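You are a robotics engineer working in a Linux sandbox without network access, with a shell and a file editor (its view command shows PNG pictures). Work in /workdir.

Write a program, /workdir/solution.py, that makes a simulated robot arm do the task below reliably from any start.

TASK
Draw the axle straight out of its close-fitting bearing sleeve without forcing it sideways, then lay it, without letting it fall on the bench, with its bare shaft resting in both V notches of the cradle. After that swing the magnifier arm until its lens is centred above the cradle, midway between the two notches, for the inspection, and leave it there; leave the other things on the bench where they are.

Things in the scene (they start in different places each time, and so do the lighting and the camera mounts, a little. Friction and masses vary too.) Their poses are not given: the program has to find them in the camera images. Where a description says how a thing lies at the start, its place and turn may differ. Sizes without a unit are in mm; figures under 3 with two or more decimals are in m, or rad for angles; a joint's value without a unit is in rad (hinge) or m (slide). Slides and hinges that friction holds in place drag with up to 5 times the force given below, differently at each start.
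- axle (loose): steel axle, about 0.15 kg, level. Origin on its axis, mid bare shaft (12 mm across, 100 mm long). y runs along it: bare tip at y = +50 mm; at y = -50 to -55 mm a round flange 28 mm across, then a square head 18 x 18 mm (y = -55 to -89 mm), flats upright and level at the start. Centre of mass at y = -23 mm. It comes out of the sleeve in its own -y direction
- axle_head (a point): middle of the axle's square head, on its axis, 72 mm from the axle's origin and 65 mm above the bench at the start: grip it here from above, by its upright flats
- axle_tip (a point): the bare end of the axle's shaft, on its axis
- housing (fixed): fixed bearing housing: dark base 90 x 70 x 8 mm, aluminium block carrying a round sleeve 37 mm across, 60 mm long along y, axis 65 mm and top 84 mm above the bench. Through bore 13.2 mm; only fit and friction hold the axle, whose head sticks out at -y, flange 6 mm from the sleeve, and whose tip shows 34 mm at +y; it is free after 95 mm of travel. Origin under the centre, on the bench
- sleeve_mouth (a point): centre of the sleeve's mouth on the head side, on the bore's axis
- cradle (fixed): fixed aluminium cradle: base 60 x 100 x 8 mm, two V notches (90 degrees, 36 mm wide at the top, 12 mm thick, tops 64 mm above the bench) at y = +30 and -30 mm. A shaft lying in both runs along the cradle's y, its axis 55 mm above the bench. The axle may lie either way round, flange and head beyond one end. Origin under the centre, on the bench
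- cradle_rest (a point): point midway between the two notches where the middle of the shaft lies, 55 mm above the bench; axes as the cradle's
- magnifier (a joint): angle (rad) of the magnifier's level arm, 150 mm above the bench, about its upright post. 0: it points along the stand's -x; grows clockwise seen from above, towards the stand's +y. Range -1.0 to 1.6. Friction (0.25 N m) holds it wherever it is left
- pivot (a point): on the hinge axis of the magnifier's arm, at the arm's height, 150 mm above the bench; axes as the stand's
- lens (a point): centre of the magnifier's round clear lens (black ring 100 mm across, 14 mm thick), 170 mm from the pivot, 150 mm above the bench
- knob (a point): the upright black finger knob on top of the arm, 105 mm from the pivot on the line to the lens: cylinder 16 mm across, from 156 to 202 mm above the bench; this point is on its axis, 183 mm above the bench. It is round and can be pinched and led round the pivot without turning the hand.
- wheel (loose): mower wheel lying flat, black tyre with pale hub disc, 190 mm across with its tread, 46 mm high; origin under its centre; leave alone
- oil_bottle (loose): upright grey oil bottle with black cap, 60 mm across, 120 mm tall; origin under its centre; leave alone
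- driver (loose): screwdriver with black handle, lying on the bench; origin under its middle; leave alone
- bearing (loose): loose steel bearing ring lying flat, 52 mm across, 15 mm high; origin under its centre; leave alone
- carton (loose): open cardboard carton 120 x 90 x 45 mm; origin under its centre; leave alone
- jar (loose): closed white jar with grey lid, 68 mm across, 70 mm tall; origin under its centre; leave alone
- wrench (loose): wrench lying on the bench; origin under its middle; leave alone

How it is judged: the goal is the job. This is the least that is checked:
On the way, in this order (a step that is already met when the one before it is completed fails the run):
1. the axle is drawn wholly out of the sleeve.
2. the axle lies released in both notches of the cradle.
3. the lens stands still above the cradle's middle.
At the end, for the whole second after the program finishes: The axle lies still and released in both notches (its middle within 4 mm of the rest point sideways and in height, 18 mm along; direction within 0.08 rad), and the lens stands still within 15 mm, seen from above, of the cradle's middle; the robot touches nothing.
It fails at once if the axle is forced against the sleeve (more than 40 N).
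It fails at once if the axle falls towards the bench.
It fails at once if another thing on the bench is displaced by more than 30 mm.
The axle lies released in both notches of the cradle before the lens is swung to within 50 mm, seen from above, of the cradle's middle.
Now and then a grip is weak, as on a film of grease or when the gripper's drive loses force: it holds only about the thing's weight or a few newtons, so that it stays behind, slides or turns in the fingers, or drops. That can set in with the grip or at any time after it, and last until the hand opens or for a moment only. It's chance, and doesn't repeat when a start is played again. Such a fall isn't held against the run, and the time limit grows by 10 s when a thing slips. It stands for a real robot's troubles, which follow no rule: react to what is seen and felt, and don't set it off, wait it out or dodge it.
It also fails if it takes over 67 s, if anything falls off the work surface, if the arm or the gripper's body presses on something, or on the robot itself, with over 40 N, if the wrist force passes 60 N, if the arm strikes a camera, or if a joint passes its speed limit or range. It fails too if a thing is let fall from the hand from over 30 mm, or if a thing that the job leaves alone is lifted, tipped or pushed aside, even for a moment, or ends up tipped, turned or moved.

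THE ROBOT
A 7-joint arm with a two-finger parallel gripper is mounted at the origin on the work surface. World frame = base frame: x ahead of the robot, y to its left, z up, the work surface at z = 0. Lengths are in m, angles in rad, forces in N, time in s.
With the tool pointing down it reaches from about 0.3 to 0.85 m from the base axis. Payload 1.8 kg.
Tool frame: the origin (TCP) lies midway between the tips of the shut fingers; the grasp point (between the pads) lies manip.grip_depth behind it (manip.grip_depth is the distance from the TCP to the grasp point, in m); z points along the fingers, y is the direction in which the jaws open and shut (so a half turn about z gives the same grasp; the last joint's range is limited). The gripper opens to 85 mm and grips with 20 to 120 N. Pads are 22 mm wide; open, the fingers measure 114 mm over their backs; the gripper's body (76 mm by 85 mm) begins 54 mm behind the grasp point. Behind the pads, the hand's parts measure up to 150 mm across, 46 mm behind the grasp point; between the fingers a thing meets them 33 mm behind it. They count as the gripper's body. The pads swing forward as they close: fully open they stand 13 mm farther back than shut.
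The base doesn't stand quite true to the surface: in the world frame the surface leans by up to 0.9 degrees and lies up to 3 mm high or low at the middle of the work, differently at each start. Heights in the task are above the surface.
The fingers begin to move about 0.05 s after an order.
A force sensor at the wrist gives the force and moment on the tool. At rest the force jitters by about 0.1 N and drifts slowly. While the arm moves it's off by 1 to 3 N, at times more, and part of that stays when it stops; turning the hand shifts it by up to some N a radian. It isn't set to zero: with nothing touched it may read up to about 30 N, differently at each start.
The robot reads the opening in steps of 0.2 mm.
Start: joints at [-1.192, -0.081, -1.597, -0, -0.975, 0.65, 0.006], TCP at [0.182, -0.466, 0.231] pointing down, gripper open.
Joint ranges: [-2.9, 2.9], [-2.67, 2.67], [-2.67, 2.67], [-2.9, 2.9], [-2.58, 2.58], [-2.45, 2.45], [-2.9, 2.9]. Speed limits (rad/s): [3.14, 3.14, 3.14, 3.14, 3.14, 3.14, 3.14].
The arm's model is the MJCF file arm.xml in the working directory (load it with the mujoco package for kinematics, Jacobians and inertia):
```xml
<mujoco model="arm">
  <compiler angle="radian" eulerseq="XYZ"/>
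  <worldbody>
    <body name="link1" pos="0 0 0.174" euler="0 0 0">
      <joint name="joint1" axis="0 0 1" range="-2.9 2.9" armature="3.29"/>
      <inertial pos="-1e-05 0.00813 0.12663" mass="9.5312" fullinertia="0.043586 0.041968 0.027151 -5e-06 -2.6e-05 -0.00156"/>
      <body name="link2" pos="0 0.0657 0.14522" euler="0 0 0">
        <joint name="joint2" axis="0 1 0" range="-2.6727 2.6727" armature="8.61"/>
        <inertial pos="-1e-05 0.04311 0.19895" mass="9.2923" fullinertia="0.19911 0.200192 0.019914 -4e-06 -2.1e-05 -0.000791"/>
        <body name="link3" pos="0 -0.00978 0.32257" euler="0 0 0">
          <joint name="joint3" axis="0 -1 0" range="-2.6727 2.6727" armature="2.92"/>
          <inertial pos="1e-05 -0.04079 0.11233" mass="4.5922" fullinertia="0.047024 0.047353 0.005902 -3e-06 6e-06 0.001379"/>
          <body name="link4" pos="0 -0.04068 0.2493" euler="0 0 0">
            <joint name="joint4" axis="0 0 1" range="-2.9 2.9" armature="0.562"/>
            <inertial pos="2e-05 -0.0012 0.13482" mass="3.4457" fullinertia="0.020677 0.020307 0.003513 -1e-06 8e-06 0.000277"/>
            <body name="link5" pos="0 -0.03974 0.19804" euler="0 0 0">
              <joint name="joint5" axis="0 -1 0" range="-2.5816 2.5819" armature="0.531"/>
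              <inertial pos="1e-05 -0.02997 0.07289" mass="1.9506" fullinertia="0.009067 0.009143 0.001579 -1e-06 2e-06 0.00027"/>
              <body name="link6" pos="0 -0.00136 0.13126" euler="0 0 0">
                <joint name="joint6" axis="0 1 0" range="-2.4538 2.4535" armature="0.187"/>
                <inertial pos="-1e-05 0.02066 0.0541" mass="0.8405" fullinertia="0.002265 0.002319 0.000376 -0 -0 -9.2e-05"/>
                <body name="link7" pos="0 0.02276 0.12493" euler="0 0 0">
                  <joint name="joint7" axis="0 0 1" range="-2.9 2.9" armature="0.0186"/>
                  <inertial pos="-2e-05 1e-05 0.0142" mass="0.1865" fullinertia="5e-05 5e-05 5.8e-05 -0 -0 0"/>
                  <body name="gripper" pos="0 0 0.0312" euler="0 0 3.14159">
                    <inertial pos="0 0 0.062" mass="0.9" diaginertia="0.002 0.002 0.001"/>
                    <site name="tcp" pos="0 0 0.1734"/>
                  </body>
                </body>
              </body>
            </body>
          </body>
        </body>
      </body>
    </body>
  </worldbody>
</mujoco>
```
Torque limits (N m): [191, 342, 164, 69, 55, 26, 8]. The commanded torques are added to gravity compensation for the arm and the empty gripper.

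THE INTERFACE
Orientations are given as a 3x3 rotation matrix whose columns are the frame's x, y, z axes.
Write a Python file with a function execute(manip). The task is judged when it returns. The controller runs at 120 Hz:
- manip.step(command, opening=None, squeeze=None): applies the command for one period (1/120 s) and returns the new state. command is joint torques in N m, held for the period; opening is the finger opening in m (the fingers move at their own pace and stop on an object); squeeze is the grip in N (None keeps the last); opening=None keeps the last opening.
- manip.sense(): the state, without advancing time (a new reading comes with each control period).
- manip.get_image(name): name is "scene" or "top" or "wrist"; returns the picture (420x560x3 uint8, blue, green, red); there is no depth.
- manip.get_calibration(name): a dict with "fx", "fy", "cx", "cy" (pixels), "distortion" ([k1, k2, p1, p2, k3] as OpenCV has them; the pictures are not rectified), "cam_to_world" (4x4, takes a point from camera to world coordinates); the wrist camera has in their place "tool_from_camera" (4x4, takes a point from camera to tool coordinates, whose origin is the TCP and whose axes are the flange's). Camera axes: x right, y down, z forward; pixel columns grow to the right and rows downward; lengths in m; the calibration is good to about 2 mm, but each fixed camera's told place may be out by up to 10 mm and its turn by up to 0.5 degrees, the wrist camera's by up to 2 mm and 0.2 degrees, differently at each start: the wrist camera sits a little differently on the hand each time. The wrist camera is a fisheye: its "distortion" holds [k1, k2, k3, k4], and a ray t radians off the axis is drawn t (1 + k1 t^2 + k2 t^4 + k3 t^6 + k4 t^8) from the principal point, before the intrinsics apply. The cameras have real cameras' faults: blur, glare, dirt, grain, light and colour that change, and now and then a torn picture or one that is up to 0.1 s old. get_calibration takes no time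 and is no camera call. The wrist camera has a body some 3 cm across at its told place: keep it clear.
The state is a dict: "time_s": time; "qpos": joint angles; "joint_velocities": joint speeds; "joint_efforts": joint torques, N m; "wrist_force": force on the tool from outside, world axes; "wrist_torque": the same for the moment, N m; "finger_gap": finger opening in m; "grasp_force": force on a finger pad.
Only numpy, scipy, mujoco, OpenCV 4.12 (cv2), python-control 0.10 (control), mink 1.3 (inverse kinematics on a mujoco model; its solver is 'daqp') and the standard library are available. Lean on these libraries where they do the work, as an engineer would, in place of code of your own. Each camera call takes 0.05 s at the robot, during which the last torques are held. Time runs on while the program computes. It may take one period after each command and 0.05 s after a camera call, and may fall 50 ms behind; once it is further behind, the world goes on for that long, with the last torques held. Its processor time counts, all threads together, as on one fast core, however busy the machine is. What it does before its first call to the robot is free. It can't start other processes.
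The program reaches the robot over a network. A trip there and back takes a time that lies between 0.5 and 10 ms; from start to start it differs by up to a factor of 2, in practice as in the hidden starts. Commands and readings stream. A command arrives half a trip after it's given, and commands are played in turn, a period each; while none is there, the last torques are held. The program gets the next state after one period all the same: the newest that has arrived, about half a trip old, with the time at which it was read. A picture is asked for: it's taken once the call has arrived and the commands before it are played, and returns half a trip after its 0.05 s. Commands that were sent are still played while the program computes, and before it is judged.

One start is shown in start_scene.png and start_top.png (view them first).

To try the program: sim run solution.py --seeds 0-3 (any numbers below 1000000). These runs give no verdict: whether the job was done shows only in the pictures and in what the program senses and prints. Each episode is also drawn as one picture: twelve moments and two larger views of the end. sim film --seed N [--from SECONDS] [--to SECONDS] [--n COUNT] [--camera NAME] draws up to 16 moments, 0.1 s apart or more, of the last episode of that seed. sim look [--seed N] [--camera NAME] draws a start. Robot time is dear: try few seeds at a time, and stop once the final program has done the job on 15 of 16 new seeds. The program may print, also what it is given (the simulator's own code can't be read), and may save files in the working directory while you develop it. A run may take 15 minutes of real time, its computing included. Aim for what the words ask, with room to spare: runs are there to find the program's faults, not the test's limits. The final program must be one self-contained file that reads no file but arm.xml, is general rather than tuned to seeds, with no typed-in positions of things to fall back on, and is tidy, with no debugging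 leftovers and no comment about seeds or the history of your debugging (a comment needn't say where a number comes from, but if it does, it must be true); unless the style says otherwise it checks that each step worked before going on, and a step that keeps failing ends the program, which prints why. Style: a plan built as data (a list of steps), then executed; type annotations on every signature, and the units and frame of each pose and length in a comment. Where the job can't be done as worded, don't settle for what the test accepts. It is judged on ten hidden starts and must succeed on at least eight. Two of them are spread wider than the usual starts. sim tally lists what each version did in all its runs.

View /workdir/start_scene.png

View /workdir/start_top.png

```bash
cd /workdir; ls -la; cat arm.xml | head -5; sim --help; sim run --help; sim look --help; sim film --help; nproc; python -V
```

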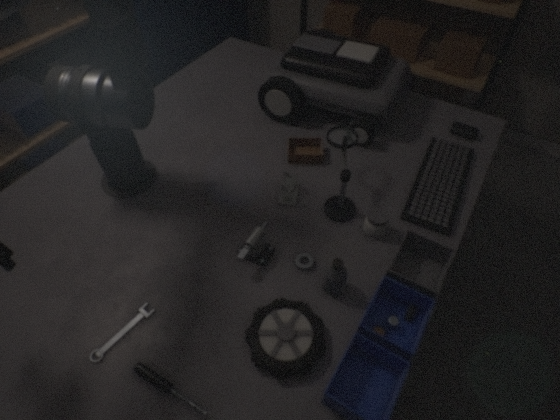

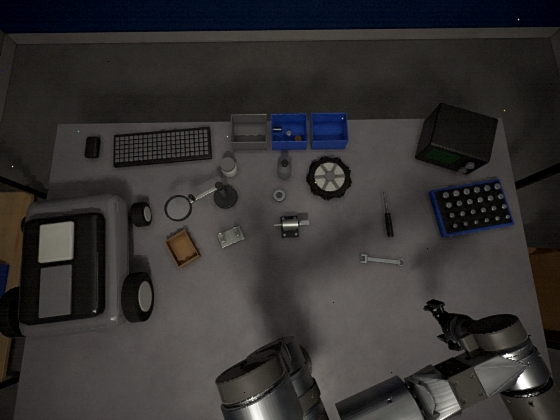

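```text
total 664
drwxr-xr-x  3 agent agent   4096 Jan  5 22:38 .
drwxr-xr-x 23 root  root    4096 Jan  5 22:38 ..
-rw-r--r--  1 agent agent   2429 Jan  1  1970 arm.xml
drwxr-xr-x  2 agent agent   4096 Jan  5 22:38 pics
-rw-r--r--  1 agent agent 349416 Jan  1  1970 start_scene.png
-rw-r--r--  1 agent agent 309813 Jan  1  1970 start_top.png
<mujoco model="arm">
  <compiler angle="radian" eulerseq="XYZ"/>
  <worldbody>
    <body name="link1" pos="0 0 0.174" euler="0 0 0">
      <joint name="joint1" axis="0 0 1" range="-2.9 2.9" armature="3.29"/>
usage: sim [-h] {run,look,film,tally} ...

positional arguments:
  {run,look,film,tally}

options:
  -h, --help            show this help message and exit
usage: sim run [-h] [--seeds SEEDS] [--film] program

positional arguments:
  program

options:
  -h, --help     show this help message and exit
  --seeds SEEDS
  --film
usage: sim look [-h] [--seed SEED] [--camera CAMERA]

options:
  -h, --help       show this help message and exit
  --seed SEED
  --camera CAMERA
usage: sim film [-h] [--seed SEED] [--from START] [--to STOP] [--n N]
                [--camera CAMERA]

options:
  -h, --help       show this help message and exit
  --seed SEED
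  --from START
  --to STOP
  --n N
  --camera CAMERA
4
Python 3.13.15
```

```bash
cd /workdir; ls -la . pics; sim tally; for s in 1 2 3 4 5 6; do sim look --seed $s --camera top; done; sim look --seed 1 --camera wrist; sim look --seed 1; ls pics
```

```text
.:
total 664
drwxr-xr-x  3 agent agent   4096 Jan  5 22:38 .
drwxr-xr-x 23 root  root    4096 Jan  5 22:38 ..
-rw-r--r--  1 agent agent   2429 Jan  1  1970 arm.xml
drwxr-xr-x  2 agent agent   4096 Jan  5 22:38 pics
-rw-r--r--  1 agent agent 349416 Jan  1  1970 start_scene.png
-rw-r--r--  1 agent agent 309813 Jan  1  1970 start_top.png

pics:
total 8
drwxr-xr-x 2 agent agent 4096 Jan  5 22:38 .
drwxr-xr-x 3 agent agent 4096 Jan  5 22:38 ..
no runs yet
picture: /workdir/pics/look_1.png
picture: /workdir/pics/look_2.png
picture: /workdir/pics/look_3.png
picture: /workdir/pics/look_4.png
picture: /workdir/pics/look_5.png
picture: /workdir/pics/look_6.png
picture: /workdir/pics/look_7.png
picture: /workdir/pics/look_8.png
look_1.png
look_2.png
look_3.png
look_4.png
look_5.png
look_6.png
look_7.png
look_8.png
```

```bash
cd /workdir; python -c "
import cv2,numpy as np
I=[cv2.imread(f'pics/look_{i}.png') for i in range(1,9)]
print([i.shape for i in I])
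cv2.imwrite('m.png',np.vstack([np.hstack(I[0:3]),np.hstack(I[3:6])]))
cv2.imwrite('m2.png',np.hstack(I[6:8]))"
```

View /workdir/m.png

View /workdir/m2.png

```text
[(420, 560, 3), (420, 560, 3), (420, 560, 3), (420, 560, 3), (420, 560, 3), (420, 560, 3), (420, 560, 3), (420, 560, 3)]
```

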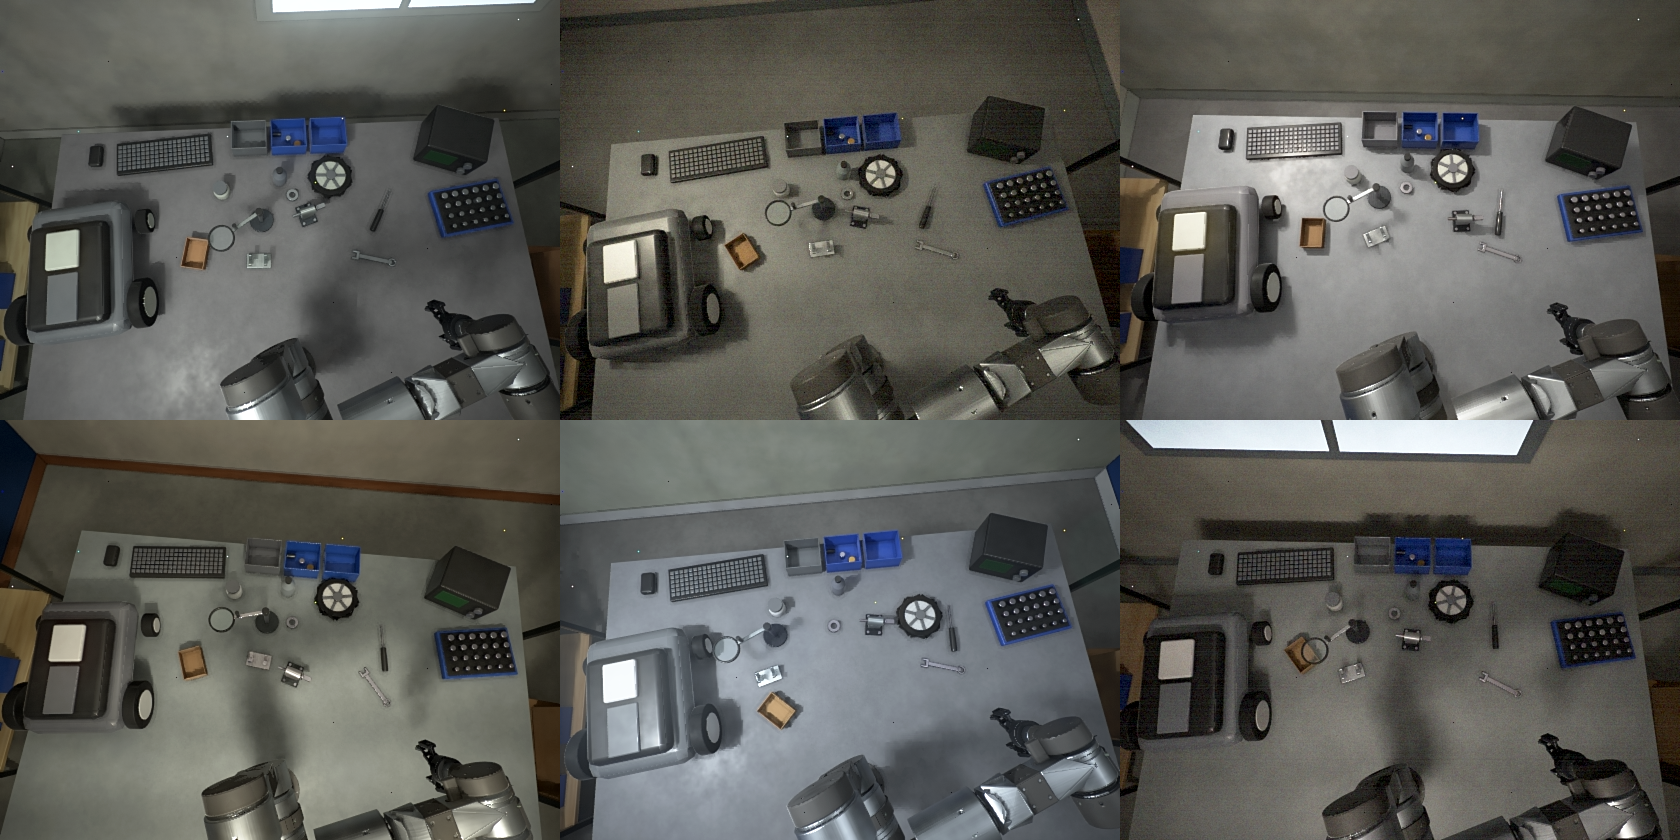

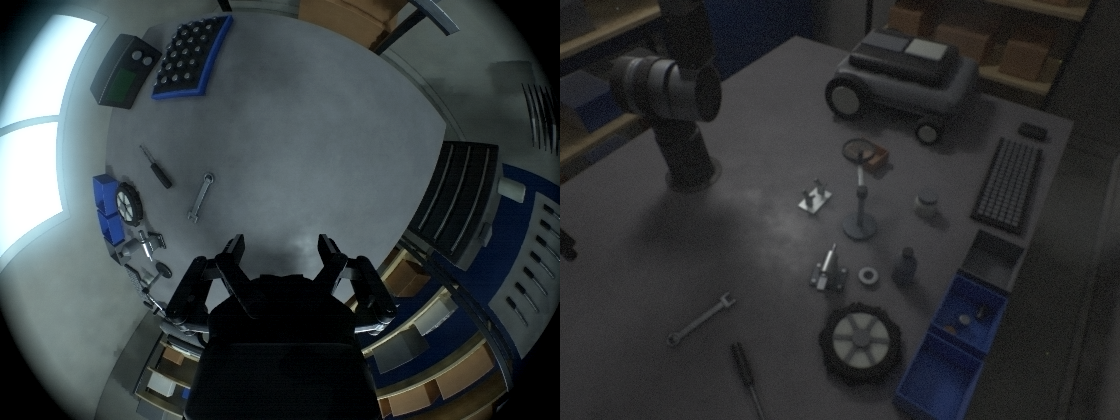

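```bash
cd /workdir; mkdir -p dev data; cat > dev/p0.py <<'E'
import numpy as np, time
def execute(manip):
    np.set_printoptions(precision=4,suppress=True)
    for n in ("scene","top","wrist"): print(n,manip.get_calibration(n))
    print(manip.grip_depth, manip.sense(), [a for a in dir(manip) if not a.startswith('_')])
    for i in range(5): print(manip.step(np.zeros(7)))
    manip.get_image("top"); print(manip.sense()['time_s'])
    for i in range(4): print(manip.step(np.zeros(7))['time_s'])
E
sim run dev/p0.py --seeds 1
python -c "
import cv2,numpy as np
I=[cv2.resize(cv2.imread(f'pics/look_{i}.png')[150:300,140:380],None,fx=3,fy=3,interpolation=cv2.INTER_CUBIC) for i in range(1,7)]
cv2.imwrite('m.png',np.vstack([np.hstack(I[0:2]),np.hstack(I[2:4]),np.hstack(I[4:6])]))"
```

View /workdir/m.png

```text
seed 1: ran (1.44 s)
  peaks (forces smoothed over 0.04 s; joint_speed as a share of its limit): {'wrist_N': 1.49, 'joint_speed': 0.03}
  printed:
    scene {'fx': 376.075, 'fy': 375.90000000000003, 'cx': 280.375, 'cy': 209.85, 'distortion': array([-0.028 ,  0.0185,  0.    ,  0.    ,  0.    ]), 'cam_to_world': array([[ 0.8447,  0.4005, -0.3551,  0.9105],
           [ 0.5353, -0.6359,  0.5559, -0.5109],
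           [-0.0031, -0.6597, -0.7516,  0.8583],
           [ 0.    ,  0.    ,  0.    ,  1.    ]])}
    top {'fx': 305.86500000000007, 'fy': 305.86500000000007, 'cx': 279.6633333333333, 'cy': 215.78833333333333, 'distortion': array([0., 0., 0., 0., 0.]), 'cam_to_world': array([[-0.0391, -0.9761,  0.2136,  0.3155],
           [-0.9992,  0.0405,  0.0025,  0.031 ],
           [-0.0111, -0.2134, -0.9769,  1.2643],
           [ 0.    ,  0.    ,  0.    ,  1.    ]])}
    wrist {'fx': 133.4375, 'fy': 133.17499999999998, 'cx': 280.375, 'cy': 207.44375, 'distortion': array([ 0.1013, -0.0175,  0.    ,  0.    ]), 'tool_from_camera': array([[ 0.0014, -0.9456, -0.3253,  0.0848],
           [ 1.    ,  0.0012,  0.0006, -0.0019],
           [-0.0002, -0.3253,  0.9456, -0.1425],
           [ 0.    ,  0.    ,  0.    ,  1.    ]])}
    0.0187 {'time_s': 0.0, 'qpos': array([-1.1919, -0.0756, -1.6102,  0.0014, -0.9773,  0.6505,  0.0062]), 'joint_velocities': array([-0.0017, -0.0001,  0.0021,  0.0016,  0.0012,  0.0015,  0.0009]), 'joint_efforts': array([  0.3544, -32.241 ,  37.9653,  -1.6513,   2.0798,   0.0668,
             0.0058]), 'wrist_force': array([  1.6795, -10.3915,  -4.7545]), 'wrist_torque': array([ 0.024 , -0.0079,  0.0154]), 'grasp_force': 0.0, 'finger_gap': 0.085371} ['IKError', 'get_calibration', 'get_image', 'grip_depth', 'sense', 'step']
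    {'time_s': 0.0083, 'qpos': array([-1.1919, -0.0756, -1.6101,  0.0014, -0.9773,  0.6504,  0.0062]), 'joint_velocities': array([-0.0008,  0.0009, -0.0007, -0.    , -0.0006, -0.0004,  0.0004]), 'joint_efforts': array([  0.3612, -32.8379,  37.2874,  -1.6615,   2.2488,   0.0444,
             0.0041]), 'wrist_force': array([  1.6909, -10.6944,  -4.8287]), 'wrist_torque': array([ 0.0175, -0.0084,  0.0141]), 'grasp_force': 0.0, 'finger_gap': 0.085371}
    {'time_s': 0.0167, 'qpos': array([-1.1919, -0.0757, -1.61  ,  0.0013, -0.9773,  0.6504,  0.0062]), 'joint_velocities': array([ 0.0013, -0.0006, -0.0002, -0.0014, -0.0014, -0.0005, -0.0014]), 'joint_efforts': array([  0.3636, -32.8404,  37.2894,  -1.6488,   2.2488,   0.0413,
             0.0062]), 'wrist_force': array([  1.7139, -10.8771,  -4.6461]), 'wrist_torque': array([ 0.0147, -0.0075,  0.0144]), 'grasp_force': 0.0, 'finger_gap': 0.085371}
    {'time_s': 0.025, 'qpos': array([-1.1919, -0.0758, -1.6099,  0.0013, -0.9772,  0.6504,  0.0062]), 'joint_velocities': array([ 0.0001, -0.0008,  0.0004, -0.0011, -0.0012,  0.0008,  0.0013]), 'joint_efforts': array([  0.3588, -32.8429,  37.2761,  -1.6486,   2.2607,   0.0487,
             0.0057]), 'wrist_force': array([  1.6037, -10.8636,  -4.5031]), 'wrist_torque': array([ 0.0021, -0.0057,  0.018 ]), 'grasp_force': 0.0, 'finger_gap': 0.085371}
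    {'time_s': 0.0333, 'qpos': array([-1.1919, -0.0759, -1.6097,  0.0013, -0.9772,  0.6504,  0.0062]), 'joint_velocities': array([-0.0015, -0.0001,  0.0008, -0.0002,  0.0004, -0.0013,  0.0008]), 'joint_efforts': array([  0.3609, -32.8313,  37.2857,  -1.6587,   2.2573,   0.0448,
             0.0031]), 'wrist_force': array([  1.613 , -10.8983,  -4.0628]), 'wrist_torque': array([-0.0018, -0.0125,  0.0173]), 'grasp_force': 0.0, 'finger_gap': 0.085371}
    {'time_s': 0.0417, 'qpos': array([-1.1919, -0.076 , -1.6096,  0.0013, -0.9771,  0.6503,  0.0062]), 'joint_velocities': array([-0.0011, -0.0011, -0.0005,  0.0003, -0.0013,  0.001 ,  0.0004]), 'joint_efforts': array([  0.365 , -32.8193,  37.2813,  -1.6519,   2.2571,   0.0412,
             0.0081]), 'wrist_force': array([  1.643 , -10.6714,  -4.059 ]), 'wrist_torque': array([ 0.0021, -0.0125,  0.0101]), 'grasp_force': 0.0, 'finger_gap': 0.085371}
    0.1
    0.1083
    0.1167
    0.125
    0.1333
seed 1 drawn, picture: /workdir/pics/film_1_1.png
1 run
```

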